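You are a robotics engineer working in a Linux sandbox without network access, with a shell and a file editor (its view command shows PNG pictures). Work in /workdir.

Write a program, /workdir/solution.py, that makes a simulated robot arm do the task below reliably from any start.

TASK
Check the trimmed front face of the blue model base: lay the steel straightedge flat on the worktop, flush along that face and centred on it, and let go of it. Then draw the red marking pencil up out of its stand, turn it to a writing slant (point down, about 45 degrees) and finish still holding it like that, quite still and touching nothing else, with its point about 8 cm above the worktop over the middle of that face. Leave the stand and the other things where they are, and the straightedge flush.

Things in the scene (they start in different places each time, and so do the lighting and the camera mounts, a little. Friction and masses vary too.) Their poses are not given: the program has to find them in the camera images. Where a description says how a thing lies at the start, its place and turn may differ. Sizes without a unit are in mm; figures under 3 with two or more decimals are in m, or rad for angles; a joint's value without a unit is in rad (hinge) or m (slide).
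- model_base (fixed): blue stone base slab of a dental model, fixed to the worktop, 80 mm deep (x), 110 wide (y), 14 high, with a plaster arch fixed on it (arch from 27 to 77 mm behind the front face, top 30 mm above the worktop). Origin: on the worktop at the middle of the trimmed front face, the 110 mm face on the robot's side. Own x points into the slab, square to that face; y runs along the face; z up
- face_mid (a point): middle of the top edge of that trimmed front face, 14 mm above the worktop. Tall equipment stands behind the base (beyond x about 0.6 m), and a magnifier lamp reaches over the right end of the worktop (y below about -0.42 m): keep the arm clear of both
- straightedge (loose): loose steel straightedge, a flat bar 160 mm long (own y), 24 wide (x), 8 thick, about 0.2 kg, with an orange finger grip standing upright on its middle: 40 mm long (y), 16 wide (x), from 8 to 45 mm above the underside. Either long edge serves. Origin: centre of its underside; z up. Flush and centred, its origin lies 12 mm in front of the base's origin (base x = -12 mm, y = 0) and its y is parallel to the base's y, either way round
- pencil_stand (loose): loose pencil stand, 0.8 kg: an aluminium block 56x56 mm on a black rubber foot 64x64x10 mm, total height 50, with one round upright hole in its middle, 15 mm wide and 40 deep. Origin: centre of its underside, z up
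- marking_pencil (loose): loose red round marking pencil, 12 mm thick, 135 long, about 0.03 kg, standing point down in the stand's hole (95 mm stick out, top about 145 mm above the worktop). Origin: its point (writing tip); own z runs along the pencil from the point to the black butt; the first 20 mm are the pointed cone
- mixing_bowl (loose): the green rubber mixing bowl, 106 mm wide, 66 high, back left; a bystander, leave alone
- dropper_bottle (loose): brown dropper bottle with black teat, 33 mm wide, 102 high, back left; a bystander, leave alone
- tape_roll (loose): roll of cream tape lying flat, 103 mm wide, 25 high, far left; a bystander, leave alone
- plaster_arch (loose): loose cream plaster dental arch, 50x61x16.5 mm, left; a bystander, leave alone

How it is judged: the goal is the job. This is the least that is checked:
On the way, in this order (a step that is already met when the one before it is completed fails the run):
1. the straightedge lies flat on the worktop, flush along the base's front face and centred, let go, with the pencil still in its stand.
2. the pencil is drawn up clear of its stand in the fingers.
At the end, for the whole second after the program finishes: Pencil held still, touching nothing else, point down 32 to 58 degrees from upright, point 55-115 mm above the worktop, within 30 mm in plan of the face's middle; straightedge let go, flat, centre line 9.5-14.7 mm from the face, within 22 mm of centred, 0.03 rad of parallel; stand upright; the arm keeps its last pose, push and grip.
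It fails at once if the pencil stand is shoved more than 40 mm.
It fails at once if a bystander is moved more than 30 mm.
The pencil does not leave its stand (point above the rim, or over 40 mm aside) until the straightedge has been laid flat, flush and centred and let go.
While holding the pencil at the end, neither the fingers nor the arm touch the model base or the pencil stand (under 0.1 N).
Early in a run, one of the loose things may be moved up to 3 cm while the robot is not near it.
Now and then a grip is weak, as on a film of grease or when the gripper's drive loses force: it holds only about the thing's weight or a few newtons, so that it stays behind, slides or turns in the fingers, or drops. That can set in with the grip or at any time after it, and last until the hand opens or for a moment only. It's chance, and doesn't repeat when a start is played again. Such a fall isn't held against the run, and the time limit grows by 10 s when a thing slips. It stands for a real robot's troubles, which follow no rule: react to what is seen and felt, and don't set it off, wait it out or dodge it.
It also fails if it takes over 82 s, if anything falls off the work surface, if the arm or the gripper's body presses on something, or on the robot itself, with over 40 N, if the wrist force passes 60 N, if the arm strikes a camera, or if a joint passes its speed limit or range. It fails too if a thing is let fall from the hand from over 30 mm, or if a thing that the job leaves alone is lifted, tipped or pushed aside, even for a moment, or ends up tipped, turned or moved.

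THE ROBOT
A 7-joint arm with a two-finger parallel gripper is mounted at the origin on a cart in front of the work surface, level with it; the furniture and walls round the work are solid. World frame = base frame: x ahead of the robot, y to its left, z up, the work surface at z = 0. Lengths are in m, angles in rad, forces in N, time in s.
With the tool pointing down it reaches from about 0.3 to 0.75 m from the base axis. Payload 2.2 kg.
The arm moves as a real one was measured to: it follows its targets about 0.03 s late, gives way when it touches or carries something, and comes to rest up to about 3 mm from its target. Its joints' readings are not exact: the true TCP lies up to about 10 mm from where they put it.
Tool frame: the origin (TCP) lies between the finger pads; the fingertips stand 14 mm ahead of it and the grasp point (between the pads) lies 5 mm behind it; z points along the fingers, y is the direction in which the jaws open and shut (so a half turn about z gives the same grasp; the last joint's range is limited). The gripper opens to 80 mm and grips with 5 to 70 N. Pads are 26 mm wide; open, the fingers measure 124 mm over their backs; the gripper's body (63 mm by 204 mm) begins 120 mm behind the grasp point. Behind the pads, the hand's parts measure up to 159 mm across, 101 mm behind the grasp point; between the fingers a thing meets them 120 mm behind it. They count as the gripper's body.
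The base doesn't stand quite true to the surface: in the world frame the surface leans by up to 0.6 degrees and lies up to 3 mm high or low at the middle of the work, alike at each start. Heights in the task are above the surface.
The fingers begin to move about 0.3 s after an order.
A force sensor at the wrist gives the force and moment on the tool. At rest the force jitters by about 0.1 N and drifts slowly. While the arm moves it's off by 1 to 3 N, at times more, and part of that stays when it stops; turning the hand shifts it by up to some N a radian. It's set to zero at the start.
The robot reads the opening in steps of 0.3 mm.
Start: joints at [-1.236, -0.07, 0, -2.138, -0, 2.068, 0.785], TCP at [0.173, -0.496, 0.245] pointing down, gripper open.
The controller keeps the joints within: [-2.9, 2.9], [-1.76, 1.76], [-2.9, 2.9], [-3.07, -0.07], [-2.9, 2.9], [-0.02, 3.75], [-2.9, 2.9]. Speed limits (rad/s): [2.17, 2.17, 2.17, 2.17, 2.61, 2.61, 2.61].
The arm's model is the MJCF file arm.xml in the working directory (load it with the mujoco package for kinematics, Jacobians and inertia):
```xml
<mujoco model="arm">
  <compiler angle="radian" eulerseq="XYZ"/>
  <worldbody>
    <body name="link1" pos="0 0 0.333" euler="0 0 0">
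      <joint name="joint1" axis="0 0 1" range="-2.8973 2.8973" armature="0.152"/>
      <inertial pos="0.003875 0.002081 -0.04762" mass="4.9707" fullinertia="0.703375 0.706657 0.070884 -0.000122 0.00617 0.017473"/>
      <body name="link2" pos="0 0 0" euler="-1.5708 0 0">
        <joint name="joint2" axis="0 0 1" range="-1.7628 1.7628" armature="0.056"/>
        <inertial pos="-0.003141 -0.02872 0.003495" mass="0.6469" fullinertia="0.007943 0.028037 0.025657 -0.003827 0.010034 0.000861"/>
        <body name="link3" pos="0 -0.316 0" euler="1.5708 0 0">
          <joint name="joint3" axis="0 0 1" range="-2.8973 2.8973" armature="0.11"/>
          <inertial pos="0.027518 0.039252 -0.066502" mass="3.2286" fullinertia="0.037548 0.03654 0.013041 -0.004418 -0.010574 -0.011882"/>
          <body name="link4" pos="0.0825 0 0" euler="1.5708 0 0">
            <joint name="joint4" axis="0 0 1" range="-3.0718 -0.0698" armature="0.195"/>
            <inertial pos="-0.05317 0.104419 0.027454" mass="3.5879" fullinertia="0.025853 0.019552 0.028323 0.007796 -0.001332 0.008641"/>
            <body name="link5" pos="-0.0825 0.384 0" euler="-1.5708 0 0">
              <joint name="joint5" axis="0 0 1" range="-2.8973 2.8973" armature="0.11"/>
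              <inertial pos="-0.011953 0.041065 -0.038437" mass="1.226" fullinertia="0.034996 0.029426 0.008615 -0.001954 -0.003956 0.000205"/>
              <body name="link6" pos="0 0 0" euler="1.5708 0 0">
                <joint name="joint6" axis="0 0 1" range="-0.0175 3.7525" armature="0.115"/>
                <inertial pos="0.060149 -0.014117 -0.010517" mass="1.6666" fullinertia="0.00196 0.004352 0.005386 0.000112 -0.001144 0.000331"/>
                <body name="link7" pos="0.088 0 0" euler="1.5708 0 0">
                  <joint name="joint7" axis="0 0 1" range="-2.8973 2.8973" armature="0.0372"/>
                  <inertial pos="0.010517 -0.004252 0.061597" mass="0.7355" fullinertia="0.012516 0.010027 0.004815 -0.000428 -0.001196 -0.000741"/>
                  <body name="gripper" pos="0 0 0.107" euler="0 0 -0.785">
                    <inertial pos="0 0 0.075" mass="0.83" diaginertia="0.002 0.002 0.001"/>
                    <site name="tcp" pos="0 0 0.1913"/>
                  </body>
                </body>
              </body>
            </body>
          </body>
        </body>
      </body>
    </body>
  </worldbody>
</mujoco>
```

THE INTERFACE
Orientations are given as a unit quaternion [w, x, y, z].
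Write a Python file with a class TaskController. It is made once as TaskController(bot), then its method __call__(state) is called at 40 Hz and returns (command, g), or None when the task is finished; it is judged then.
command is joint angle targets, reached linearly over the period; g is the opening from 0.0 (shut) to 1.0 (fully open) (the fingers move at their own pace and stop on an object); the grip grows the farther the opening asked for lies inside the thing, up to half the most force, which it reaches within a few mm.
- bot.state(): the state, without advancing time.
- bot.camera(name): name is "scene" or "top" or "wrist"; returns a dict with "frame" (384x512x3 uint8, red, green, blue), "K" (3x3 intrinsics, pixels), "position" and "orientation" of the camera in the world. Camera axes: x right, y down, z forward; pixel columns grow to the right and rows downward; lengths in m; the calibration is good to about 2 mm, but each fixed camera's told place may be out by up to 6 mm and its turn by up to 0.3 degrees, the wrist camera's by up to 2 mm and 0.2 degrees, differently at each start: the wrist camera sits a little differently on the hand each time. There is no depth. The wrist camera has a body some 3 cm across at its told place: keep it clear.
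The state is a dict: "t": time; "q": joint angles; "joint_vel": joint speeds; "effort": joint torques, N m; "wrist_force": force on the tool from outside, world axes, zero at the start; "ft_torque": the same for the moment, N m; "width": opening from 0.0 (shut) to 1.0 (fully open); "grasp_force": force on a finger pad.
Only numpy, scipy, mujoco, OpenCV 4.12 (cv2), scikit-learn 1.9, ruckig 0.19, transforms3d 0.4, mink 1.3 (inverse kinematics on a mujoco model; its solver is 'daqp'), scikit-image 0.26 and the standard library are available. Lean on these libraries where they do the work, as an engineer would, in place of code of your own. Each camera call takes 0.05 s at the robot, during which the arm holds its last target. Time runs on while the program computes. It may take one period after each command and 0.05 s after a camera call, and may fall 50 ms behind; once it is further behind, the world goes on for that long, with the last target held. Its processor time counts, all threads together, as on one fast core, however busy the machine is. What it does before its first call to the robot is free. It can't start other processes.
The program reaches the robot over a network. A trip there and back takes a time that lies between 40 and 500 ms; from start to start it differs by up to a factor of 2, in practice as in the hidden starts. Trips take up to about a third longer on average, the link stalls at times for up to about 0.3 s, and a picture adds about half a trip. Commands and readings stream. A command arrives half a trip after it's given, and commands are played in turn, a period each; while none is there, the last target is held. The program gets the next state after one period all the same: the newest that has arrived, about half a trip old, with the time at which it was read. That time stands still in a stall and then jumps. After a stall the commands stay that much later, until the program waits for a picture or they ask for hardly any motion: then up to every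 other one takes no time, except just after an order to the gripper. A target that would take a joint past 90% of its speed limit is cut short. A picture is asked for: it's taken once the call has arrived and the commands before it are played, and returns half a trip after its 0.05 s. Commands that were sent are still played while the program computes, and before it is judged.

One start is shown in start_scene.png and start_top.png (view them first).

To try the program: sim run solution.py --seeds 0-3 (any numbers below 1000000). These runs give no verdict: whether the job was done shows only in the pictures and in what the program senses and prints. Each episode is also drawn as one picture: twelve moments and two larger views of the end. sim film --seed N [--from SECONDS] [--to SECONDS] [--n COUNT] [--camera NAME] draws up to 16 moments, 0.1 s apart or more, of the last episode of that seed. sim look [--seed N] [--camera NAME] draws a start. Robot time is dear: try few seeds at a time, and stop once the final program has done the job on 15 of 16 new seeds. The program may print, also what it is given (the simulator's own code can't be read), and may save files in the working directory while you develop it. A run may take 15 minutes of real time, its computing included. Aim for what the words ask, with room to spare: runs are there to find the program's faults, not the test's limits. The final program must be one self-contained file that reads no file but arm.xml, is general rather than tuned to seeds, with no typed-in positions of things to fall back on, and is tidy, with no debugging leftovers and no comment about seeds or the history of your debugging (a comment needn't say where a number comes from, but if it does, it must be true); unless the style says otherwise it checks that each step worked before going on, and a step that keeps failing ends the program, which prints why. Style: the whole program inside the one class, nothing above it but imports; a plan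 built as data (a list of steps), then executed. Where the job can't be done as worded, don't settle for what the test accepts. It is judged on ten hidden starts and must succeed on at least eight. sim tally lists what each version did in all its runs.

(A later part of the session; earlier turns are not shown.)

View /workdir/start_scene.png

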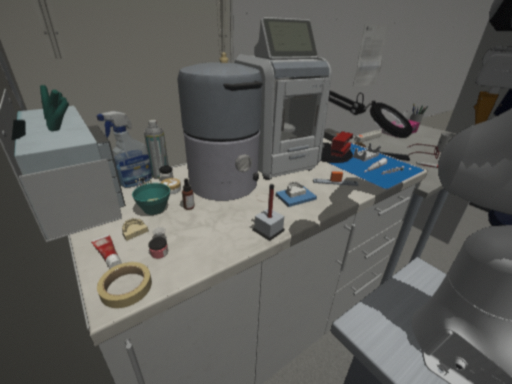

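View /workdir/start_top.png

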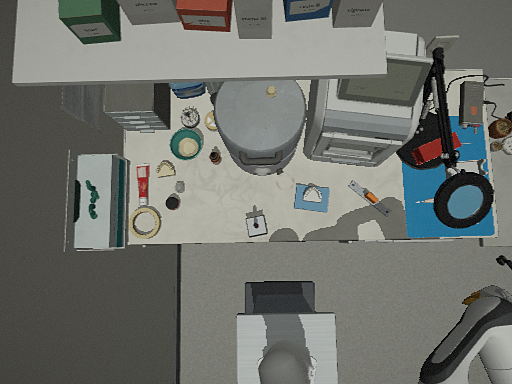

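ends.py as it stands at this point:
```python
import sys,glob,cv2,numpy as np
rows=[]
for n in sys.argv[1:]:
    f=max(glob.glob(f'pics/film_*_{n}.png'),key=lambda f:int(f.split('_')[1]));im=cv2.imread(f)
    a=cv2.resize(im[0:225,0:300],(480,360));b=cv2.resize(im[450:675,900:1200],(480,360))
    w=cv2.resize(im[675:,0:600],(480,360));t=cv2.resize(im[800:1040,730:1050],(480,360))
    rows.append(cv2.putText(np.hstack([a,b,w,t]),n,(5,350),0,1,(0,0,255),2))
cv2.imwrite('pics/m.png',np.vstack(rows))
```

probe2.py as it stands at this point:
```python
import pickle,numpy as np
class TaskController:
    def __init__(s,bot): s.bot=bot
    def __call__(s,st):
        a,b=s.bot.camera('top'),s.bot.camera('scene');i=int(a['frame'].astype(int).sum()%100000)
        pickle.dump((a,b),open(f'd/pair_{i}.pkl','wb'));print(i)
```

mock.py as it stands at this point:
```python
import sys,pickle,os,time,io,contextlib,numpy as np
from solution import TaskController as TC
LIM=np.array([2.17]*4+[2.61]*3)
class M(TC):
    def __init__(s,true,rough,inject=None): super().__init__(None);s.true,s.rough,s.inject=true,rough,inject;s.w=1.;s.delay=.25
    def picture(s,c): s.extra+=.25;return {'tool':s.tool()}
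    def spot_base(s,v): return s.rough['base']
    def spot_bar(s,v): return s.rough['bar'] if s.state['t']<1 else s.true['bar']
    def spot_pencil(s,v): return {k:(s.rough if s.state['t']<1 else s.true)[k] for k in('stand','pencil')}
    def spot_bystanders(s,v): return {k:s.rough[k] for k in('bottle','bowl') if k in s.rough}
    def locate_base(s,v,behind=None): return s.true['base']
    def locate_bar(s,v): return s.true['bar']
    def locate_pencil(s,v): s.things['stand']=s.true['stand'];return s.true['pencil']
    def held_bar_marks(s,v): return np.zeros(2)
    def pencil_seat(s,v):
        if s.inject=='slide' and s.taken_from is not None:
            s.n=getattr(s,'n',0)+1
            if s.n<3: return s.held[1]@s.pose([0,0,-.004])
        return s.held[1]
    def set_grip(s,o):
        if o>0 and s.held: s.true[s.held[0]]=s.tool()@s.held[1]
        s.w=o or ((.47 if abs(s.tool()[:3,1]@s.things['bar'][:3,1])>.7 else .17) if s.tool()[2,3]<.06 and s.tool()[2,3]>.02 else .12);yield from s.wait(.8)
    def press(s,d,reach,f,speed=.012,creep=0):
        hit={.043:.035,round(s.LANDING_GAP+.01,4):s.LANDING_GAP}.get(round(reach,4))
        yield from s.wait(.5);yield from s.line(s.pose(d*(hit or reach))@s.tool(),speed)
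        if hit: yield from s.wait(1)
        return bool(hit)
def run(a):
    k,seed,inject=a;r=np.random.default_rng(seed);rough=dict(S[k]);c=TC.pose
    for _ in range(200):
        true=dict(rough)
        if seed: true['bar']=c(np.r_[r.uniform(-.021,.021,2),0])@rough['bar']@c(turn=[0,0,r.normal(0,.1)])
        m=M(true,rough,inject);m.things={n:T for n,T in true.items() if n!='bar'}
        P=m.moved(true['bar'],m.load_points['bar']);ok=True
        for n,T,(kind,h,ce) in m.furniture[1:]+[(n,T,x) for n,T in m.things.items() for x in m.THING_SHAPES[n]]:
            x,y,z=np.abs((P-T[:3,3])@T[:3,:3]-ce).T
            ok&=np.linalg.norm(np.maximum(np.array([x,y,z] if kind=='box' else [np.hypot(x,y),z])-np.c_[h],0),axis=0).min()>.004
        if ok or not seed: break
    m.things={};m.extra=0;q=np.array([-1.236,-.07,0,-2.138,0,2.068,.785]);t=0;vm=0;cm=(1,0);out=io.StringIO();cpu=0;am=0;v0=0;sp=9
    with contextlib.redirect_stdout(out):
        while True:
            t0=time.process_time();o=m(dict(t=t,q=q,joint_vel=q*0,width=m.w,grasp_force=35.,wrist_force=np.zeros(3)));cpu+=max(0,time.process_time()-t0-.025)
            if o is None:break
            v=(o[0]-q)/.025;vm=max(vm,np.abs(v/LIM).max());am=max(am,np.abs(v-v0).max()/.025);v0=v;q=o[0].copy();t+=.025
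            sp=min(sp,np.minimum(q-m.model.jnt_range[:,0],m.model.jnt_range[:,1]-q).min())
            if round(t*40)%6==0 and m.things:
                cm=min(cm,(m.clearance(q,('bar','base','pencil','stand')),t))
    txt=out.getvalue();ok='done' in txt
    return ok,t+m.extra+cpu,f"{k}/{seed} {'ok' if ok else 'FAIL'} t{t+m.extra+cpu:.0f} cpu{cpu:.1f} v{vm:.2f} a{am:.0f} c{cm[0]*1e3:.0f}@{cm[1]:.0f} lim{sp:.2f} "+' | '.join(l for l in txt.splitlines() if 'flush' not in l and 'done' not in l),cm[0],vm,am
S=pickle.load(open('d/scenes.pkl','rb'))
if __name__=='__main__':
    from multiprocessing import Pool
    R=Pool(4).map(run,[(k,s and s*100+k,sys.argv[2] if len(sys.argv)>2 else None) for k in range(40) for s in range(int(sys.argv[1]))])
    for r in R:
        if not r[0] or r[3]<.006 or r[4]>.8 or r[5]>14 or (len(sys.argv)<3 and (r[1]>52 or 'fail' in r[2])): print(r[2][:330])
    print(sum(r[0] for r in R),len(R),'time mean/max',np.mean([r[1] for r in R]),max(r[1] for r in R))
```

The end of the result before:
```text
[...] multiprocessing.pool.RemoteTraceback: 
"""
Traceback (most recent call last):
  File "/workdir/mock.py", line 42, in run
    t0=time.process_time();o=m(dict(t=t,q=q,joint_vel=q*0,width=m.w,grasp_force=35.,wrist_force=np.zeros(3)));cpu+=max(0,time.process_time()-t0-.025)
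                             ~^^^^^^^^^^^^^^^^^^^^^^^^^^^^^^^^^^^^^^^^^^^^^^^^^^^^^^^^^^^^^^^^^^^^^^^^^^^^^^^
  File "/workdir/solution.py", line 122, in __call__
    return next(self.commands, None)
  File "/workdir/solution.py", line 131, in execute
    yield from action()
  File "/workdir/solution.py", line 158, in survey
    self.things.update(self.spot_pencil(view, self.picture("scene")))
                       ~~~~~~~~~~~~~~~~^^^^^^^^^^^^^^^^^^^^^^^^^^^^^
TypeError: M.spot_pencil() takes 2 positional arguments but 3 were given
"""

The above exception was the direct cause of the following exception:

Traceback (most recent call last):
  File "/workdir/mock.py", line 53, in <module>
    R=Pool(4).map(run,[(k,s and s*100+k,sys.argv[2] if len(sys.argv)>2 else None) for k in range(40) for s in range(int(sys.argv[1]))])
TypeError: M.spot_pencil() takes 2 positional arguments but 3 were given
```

```bash
cd /workdir && sed -i 's/def spot_pencil(s,v):/def spot_pencil(s,v,w):/' mock.py && OMP_NUM_THREADS=1 OPENBLAS_NUM_THREADS=1 timeout 1500 python mock.py 2 | tail -5; sim run solution.py --seeds 116 | grep -v drawn; sim run solution.py --seeds 119 | grep -v drawn
```

```text
10/110 ok t65 cpu1.9 v0.48 a5 c20@15 lim0.35 5.9 s: 'sight straightedge' failed: there is no room to grasp the bar
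22/122 ok t38 cpu1.5 v0.46 a4 c3@8 lim0.33 
34/134 ok t56 cpu1.5 v0.46 a3 c14@3 lim0.30 3.8 s: 'sight straightedge' failed: there is no room to grasp the bar
38/138 ok t52 cpu1.8 v0.46 a4 c18@15 lim0.06 
80 80 time mean/max 39.11407282596157 65.09125120499766
seed 116: ran (49.11 s, 1.28 s of it while the program computed)
  peaks (forces smoothed over 0.04 s; joint_speed as a share of its limit): {'wrist_N': 8.91, 'joint_speed': 0.48}
  printed:
    20.1 s: 'lay straightedge' failed: the face was not felt
    22.8 s: 'check straightedge' failed: gap 2.7 mm, off centre 1.6 mm, skew -0.004 rad
    37.2 s: straightedge flush: gap 0.6 mm, off centre 1.3 mm, skew -0.001 rad
    47.8 s: done
1 run
seed 119: ran (46.88 s, 2.05 s of it while the program computed)
  peaks (forces smoothed over 0.04 s; joint_speed as a share of its limit): {'wrist_N': 9.58, 'joint_speed': 0.67}
  printed:
    29.4 s: straightedge flush: gap -0.3 mm, off centre 0.5 mm, skew 0.001 rad
    45.5 s: done
1 run
```

```bash
cd /workdir && sim film --seed 116 --from 16 --to 21.5 --n 12 --camera wrist
```

```text
picture: /workdir/pics/part_0_116.png
```

View /workdir/pics/part_0_116.png

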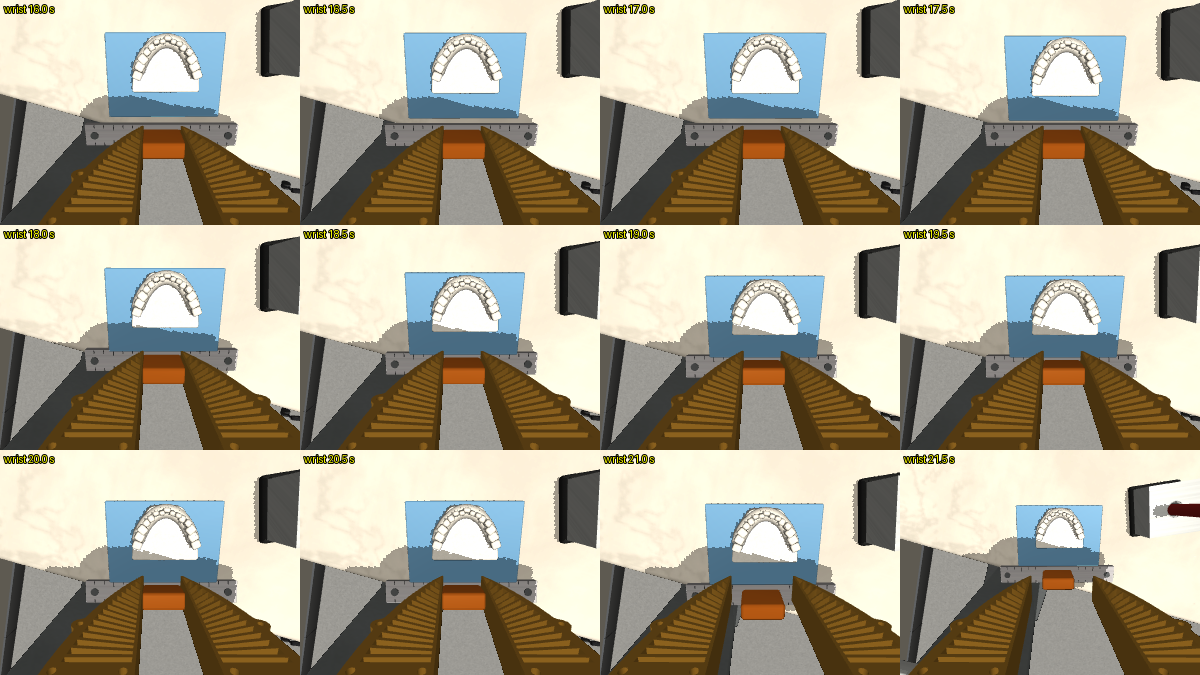

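```bash
cd /workdir && sim run solution.py --seeds 120-123 | grep -v drawn && python ends.py 120 121 122 123
```

View /workdir/pics/m.png

```text
seed 120: ran (35.85 s, 1.54 s of it while the program computed)
  peaks (forces smoothed over 0.04 s; joint_speed as a share of its limit): {'wrist_N': 10.04, 'joint_speed': 0.48}
  printed:
    19.4 s: straightedge flush: gap 0.6 mm, off centre 1.1 mm, skew -0.001 rad
    34.5 s: done
seed 121: ran (36.52 s, 0.94 s of it while the program computed)
  peaks (forces smoothed over 0.04 s; joint_speed as a share of its limit): {'wrist_N': 9.04, 'joint_speed': 0.51}
  printed:
    23.7 s: straightedge flush: gap -0.3 mm, off centre -1.0 mm, skew 0.000 rad
    35.1 s: done
seed 122: ran (39.52 s, 4.04 s of it while the program computed)
  peaks (forces smoothed over 0.04 s; joint_speed as a share of its limit): {'wrist_N': 7.89, 'joint_speed': 0.7}
  printed:
    21.8 s: straightedge flush: gap -0.0 mm, off centre -0.2 mm, skew 0.001 rad
    21.8 s: 'sight pencil' failed: there is no room to grasp the pencil
    38.2 s: done
seed 123: ran (38.89 s, 1.72 s of it while the program computed)
  peaks (forces smoothed over 0.04 s; joint_speed as a share of its limit): {'wrist_N': 9.52, 'joint_speed': 0.5}
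  printed:
    25.1 s: straightedge flush: gap -1.0 mm, off centre -0.4 mm, skew -0.002 rad
    37.5 s: done
4 run
```

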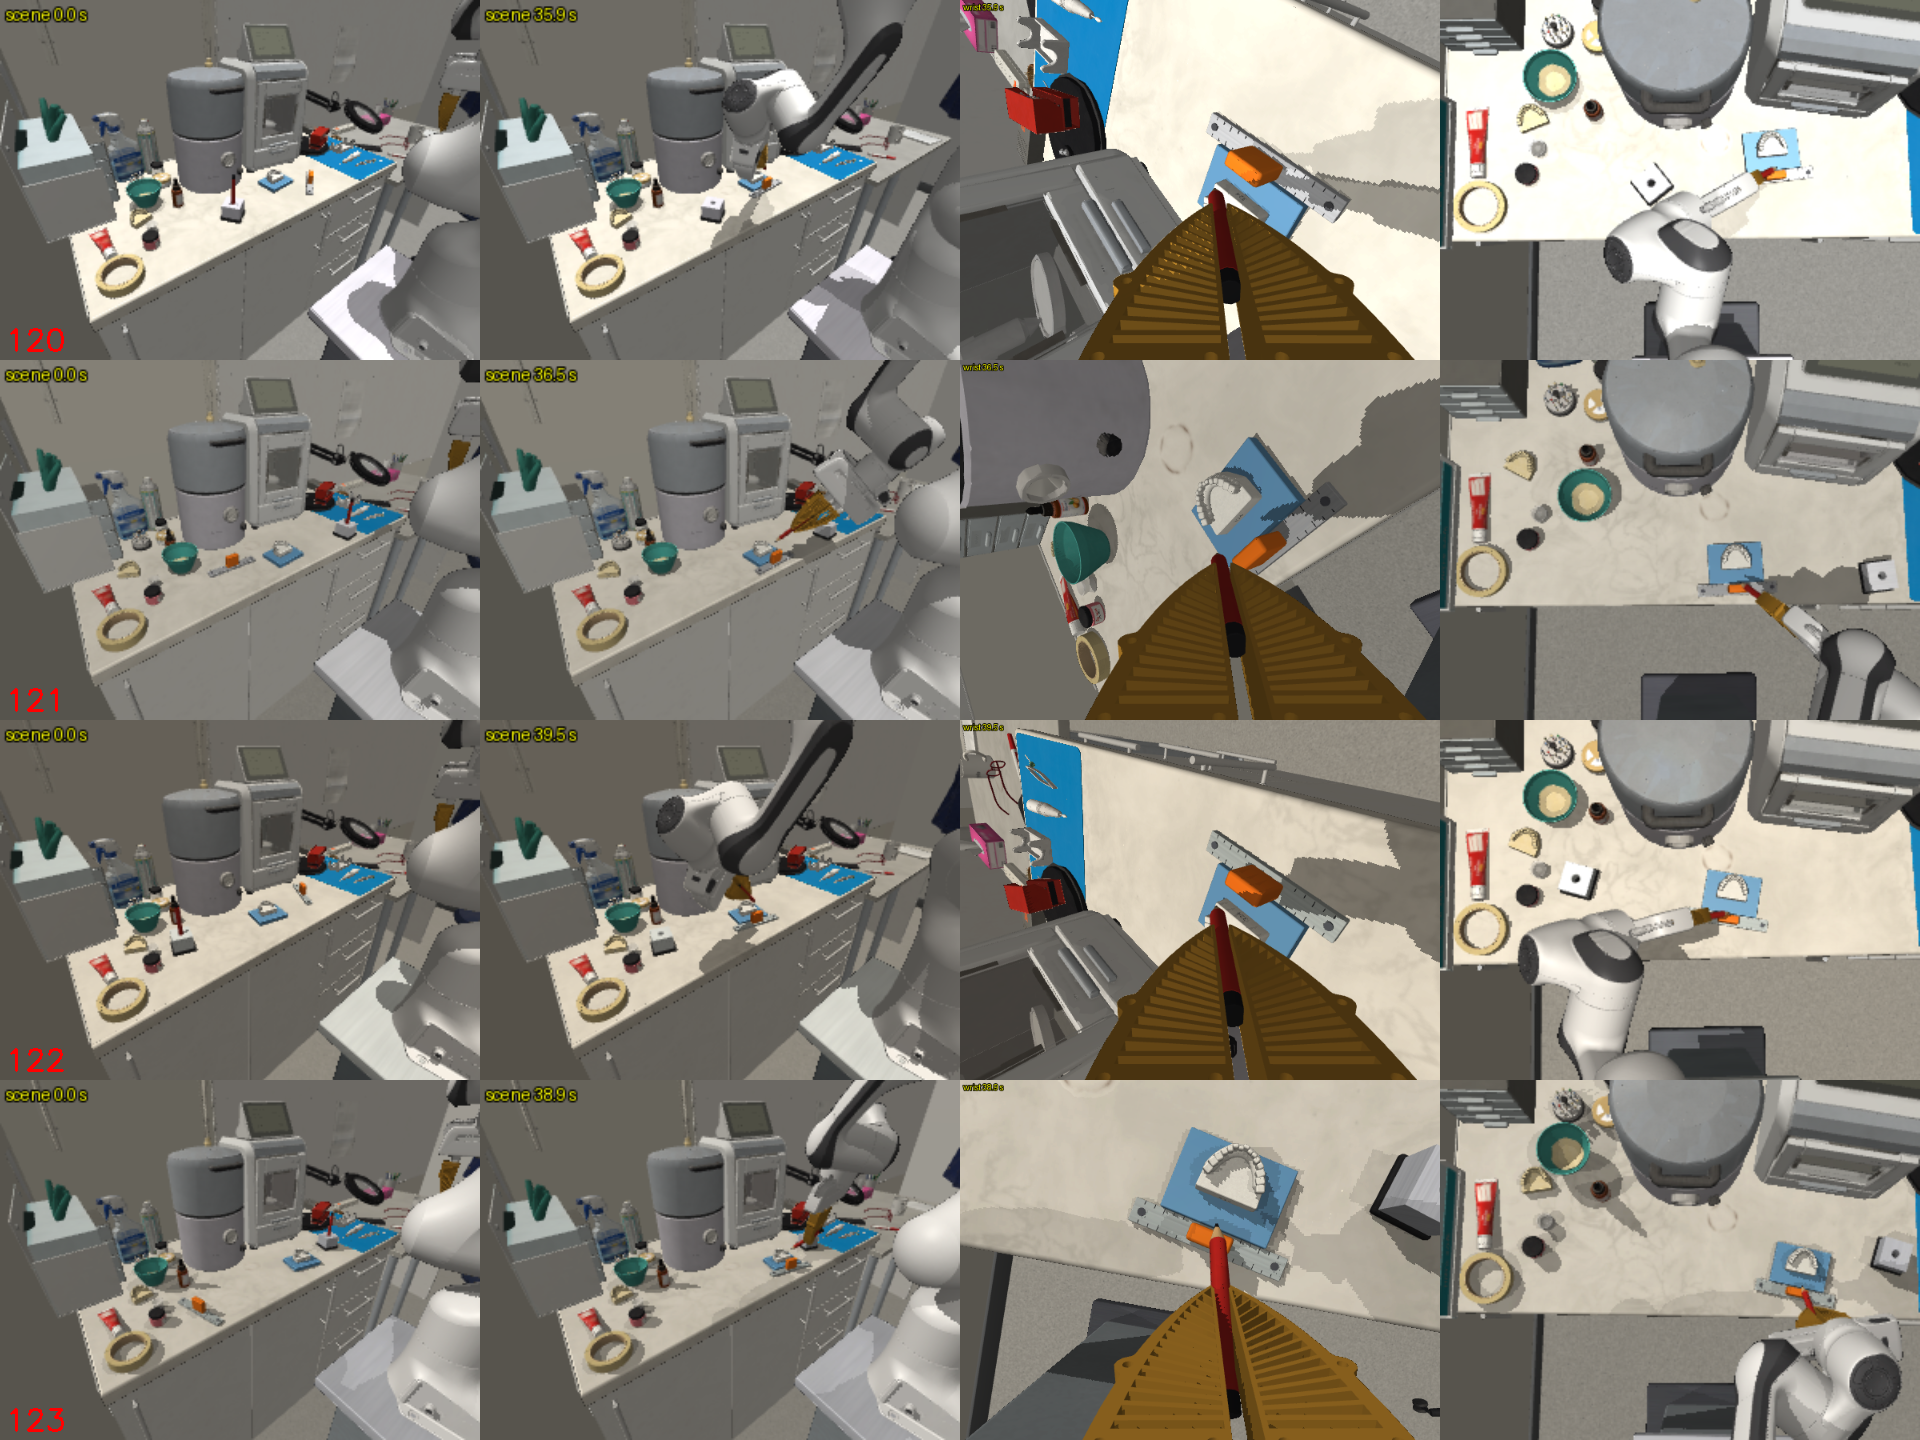

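```bash
cd /workdir && mkdir -p d/old && mv d/pair_* d/old/ && sim run probe2.py --seeds 122 | grep -v drawn && OMP_NUM_THREADS=1 python t12.py; mv d/old/* d/
```

View /workdir/pics/m.png

View /workdir/pics/film_72_122.png

```text
seed 122: ran (1.62 s)
  peaks (forces smoothed over 0.04 s; joint_speed as a share of its limit): {'wrist_N': 0.03, 'joint_speed': 0.0}
  printed:
    35267
1 run
35267 0.15s [0.54  0.264] 0.106 c0.82 r0.01 s0.30 | 2nd [ 0.654 -0.378] 0.009 c0.28 r0.00 s0.21 []
52579 0.14s [ 0.516 -0.177] 0.060 c0.66 r0.00 s0.27 | 2nd [ 0.657 -0.372] 0.004 c0.28 r0.00 s0.10 []
36589 0.13s [ 0.504 -0.267] 0.289 c1.68 r0.30 s0.29 | 2nd [0.654 0.231] 0.004 c0.42 r0.02 s0.00 []
```

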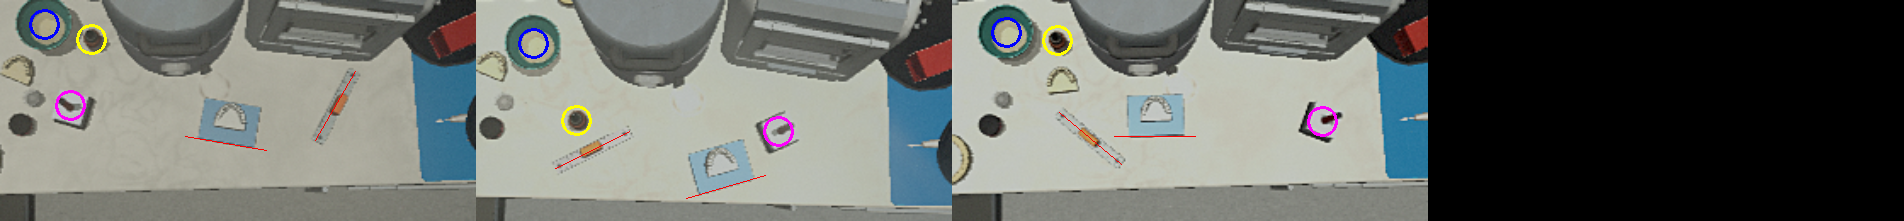

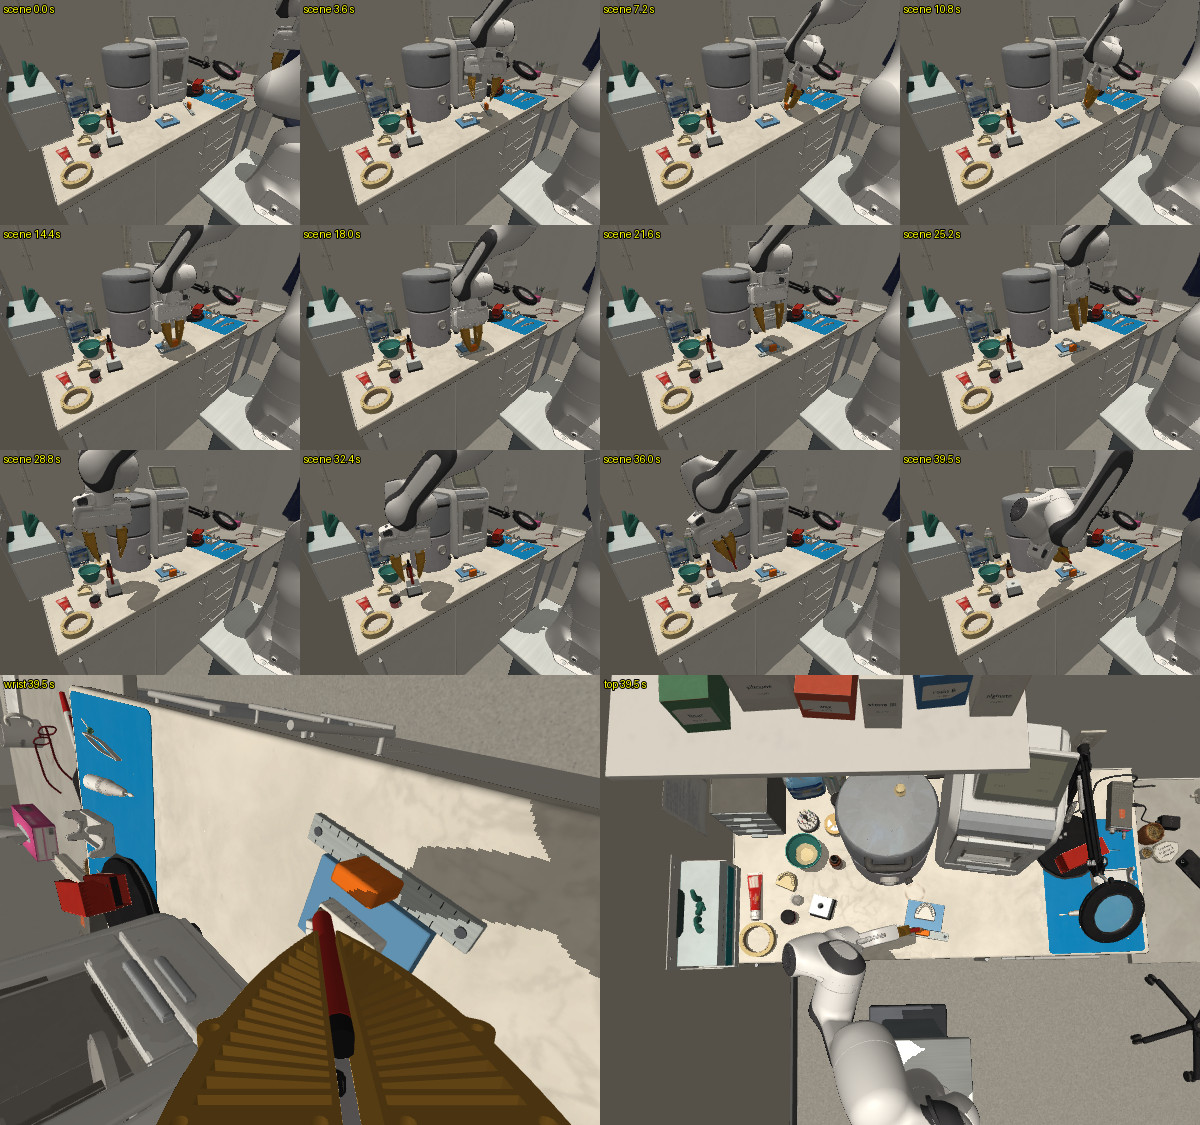

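```bash
cd /workdir && sim run solution.py --seeds 124-127 | grep -v drawn && python ends.py 124 125 126 127
```

View /workdir/pics/m.png

```text
seed 124: ran (43.83 s, 1.95 s of it while the program computed)
  peaks (forces smoothed over 0.04 s; joint_speed as a share of its limit): {'wrist_N': 8.42, 'joint_speed': 0.49}
  printed:
    25.0 s: straightedge flush: gap -0.3 mm, off centre 0.2 mm, skew 0.001 rad
    42.5 s: done
seed 125: ran (40.87 s, 1.48 s of it while the program computed)
  peaks (forces smoothed over 0.04 s; joint_speed as a share of its limit): {'wrist_N': 8.92, 'joint_speed': 0.5}
  printed:
    25.3 s: straightedge flush: gap 0.1 mm, off centre -0.8 mm, skew 0.000 rad
    39.5 s: done
seed 126: ran (40.96 s, 2.0 s of it while the program computed)
  peaks (forces smoothed over 0.04 s; joint_speed as a share of its limit): {'wrist_N': 10.25, 'joint_speed': 0.49}
  printed:
    28.2 s: straightedge flush: gap -0.9 mm, off centre 0.1 mm, skew -0.002 rad
    39.6 s: done
seed 127: ran (38.22 s, 1.64 s of it while the program computed)
  peaks (forces smoothed over 0.04 s; joint_speed as a share of its limit): {'wrist_N': 7.55, 'joint_speed': 0.59}
  printed:
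    22.0 s: straightedge flush: gap -0.2 mm, off centre 1.1 mm, skew -0.001 rad
    28.6 s: the grip is only 5.6 N, gripping afresh
    30.2 s: the grip is only 13.3 N, gripping afresh
    36.9 s: done
4 run
```

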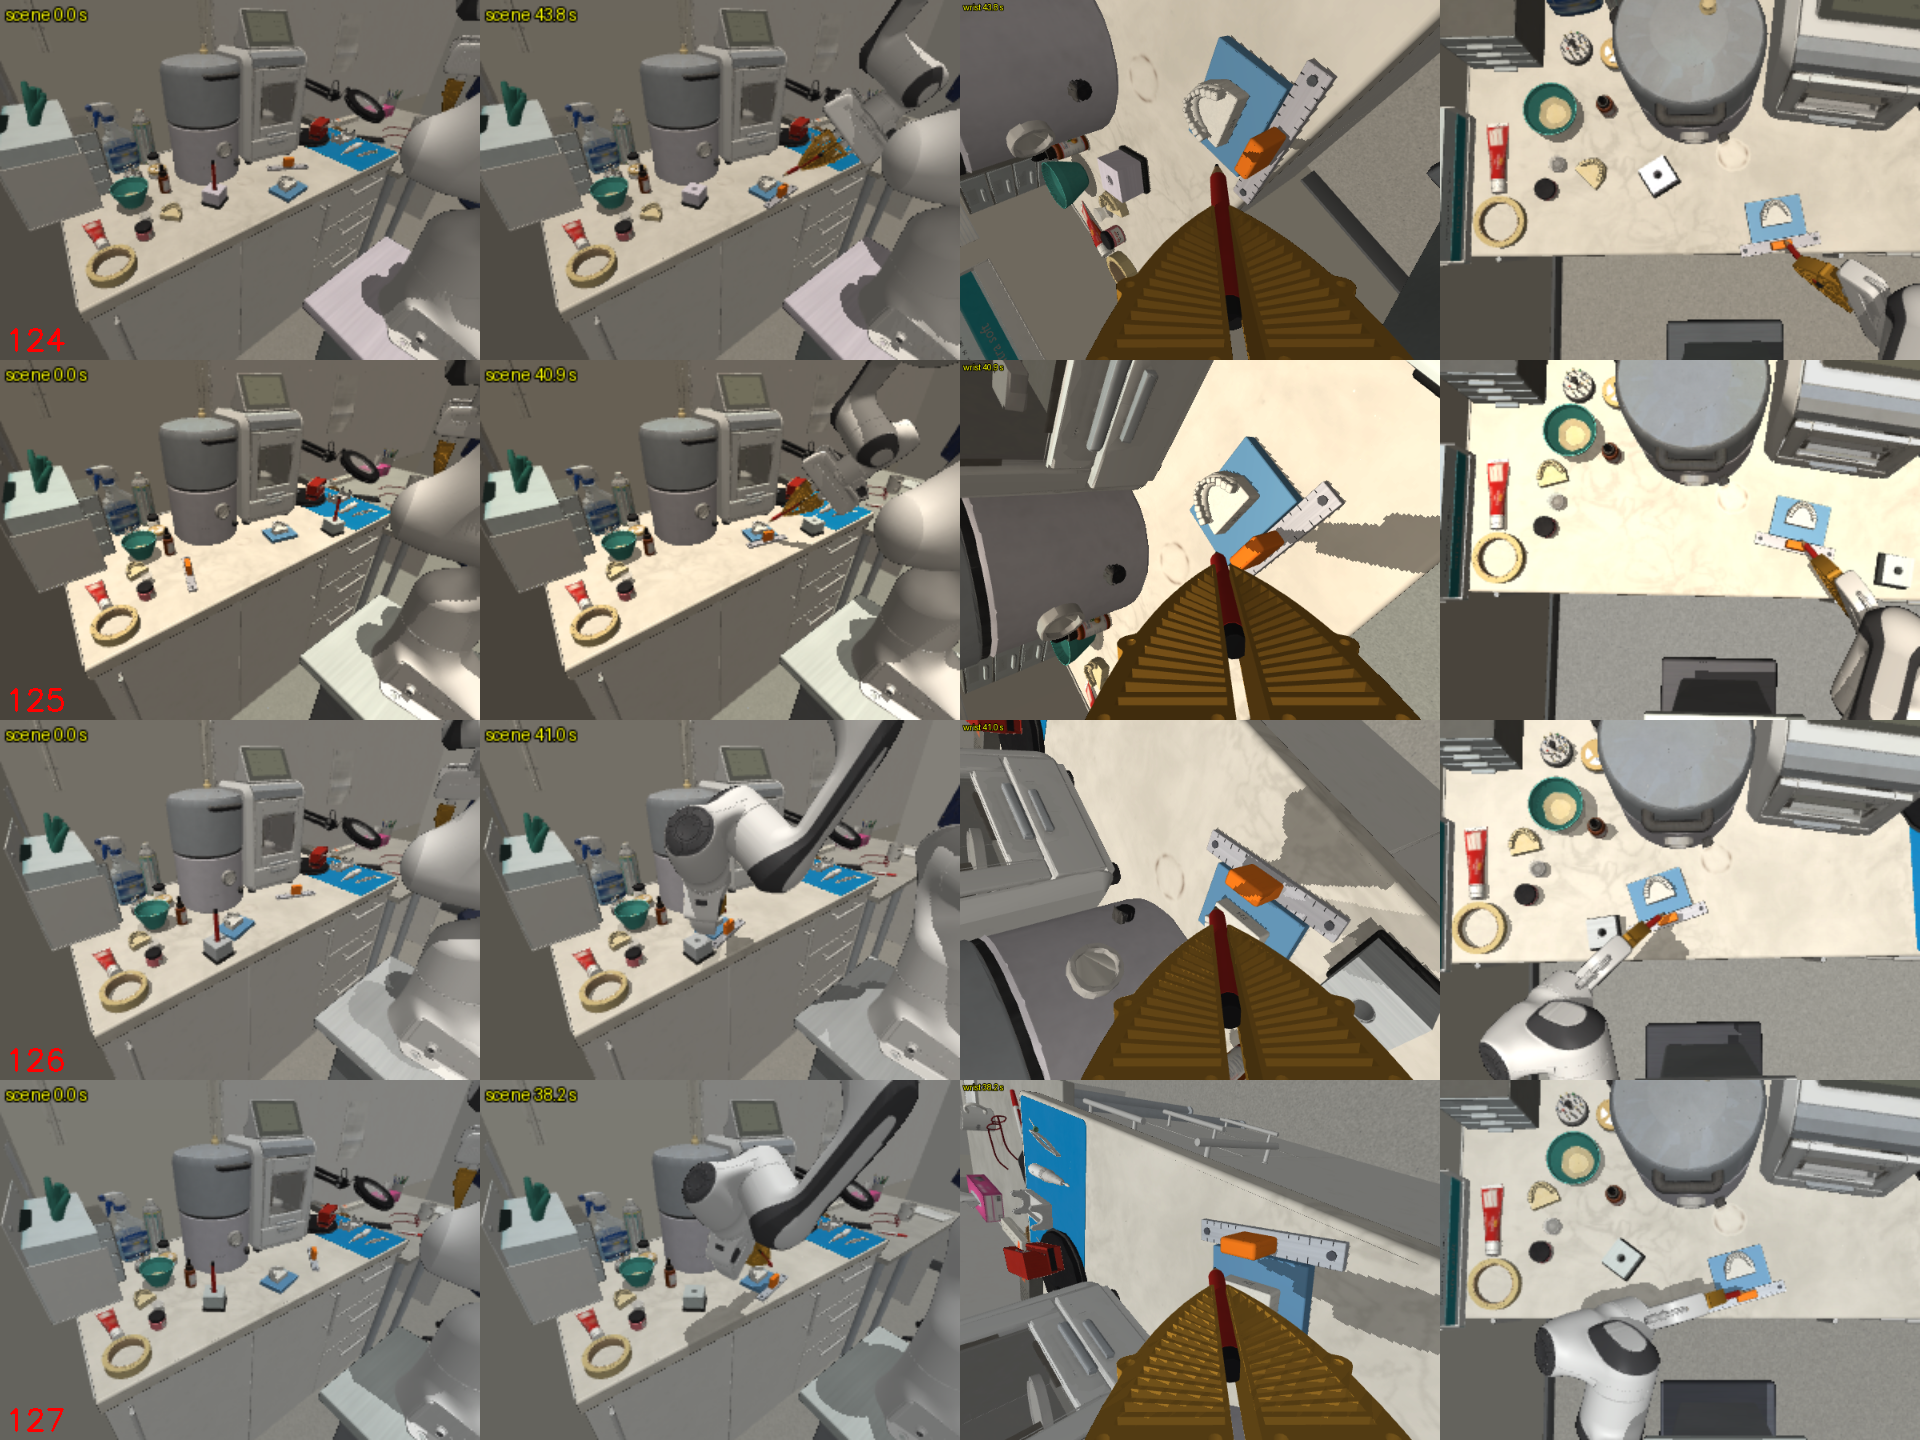

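```bash
cd /workdir && sim run solution.py --seeds 128-131 | grep -v drawn && python ends.py 128 129 130 131
```

View /workdir/pics/m.png

```text
seed 128: ran (36.64 s, 2.01 s of it while the program computed)
  peaks (forces smoothed over 0.04 s; joint_speed as a share of its limit): {'wrist_N': 9.72, 'joint_speed': 0.57}
  printed:
    24.9 s: straightedge flush: gap 0.3 mm, off centre -0.4 mm, skew -0.005 rad
    35.3 s: done
seed 129: ran (71.01 s, 2.21 s of it while the program computed)
  peaks (forces smoothed over 0.04 s; joint_speed as a share of its limit): {'wrist_N': 12.53, 'joint_speed': 0.48}
  printed:
    12.9 s: 'carry straightedge' failed: there is no room to lay the straightedge
    22.4 s: the grip is only 5.5 N, gripping afresh
    36.6 s: straightedge flush: gap -0.3 mm, off centre 0.5 mm, skew -0.000 rad
    49.7 s: 'slant pencil' failed: the pencil keeps sliding in the fingers
    62.7 s: the grip is only 2.4 N, gripping afresh
    69.7 s: done
seed 130: ran (35.28 s, 1.59 s of it while the program computed)
  peaks (forces smoothed over 0.04 s; joint_speed as a share of its limit): {'wrist_N': 9.84, 'joint_speed': 0.49}
  printed:
    23.7 s: straightedge flush: gap 0.8 mm, off centre -1.2 mm, skew 0.002 rad
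    33.9 s: done
seed 131: ran (37.72 s, 1.65 s of it while the program computed)
  peaks (forces smoothed over 0.04 s; joint_speed as a share of its limit): {'wrist_N': 10.5, 'joint_speed': 0.49}
  printed:
    21.8 s: straightedge flush: gap 0.4 mm, off centre 1.0 mm, skew -0.002 rad
    36.4 s: done
4 run
```

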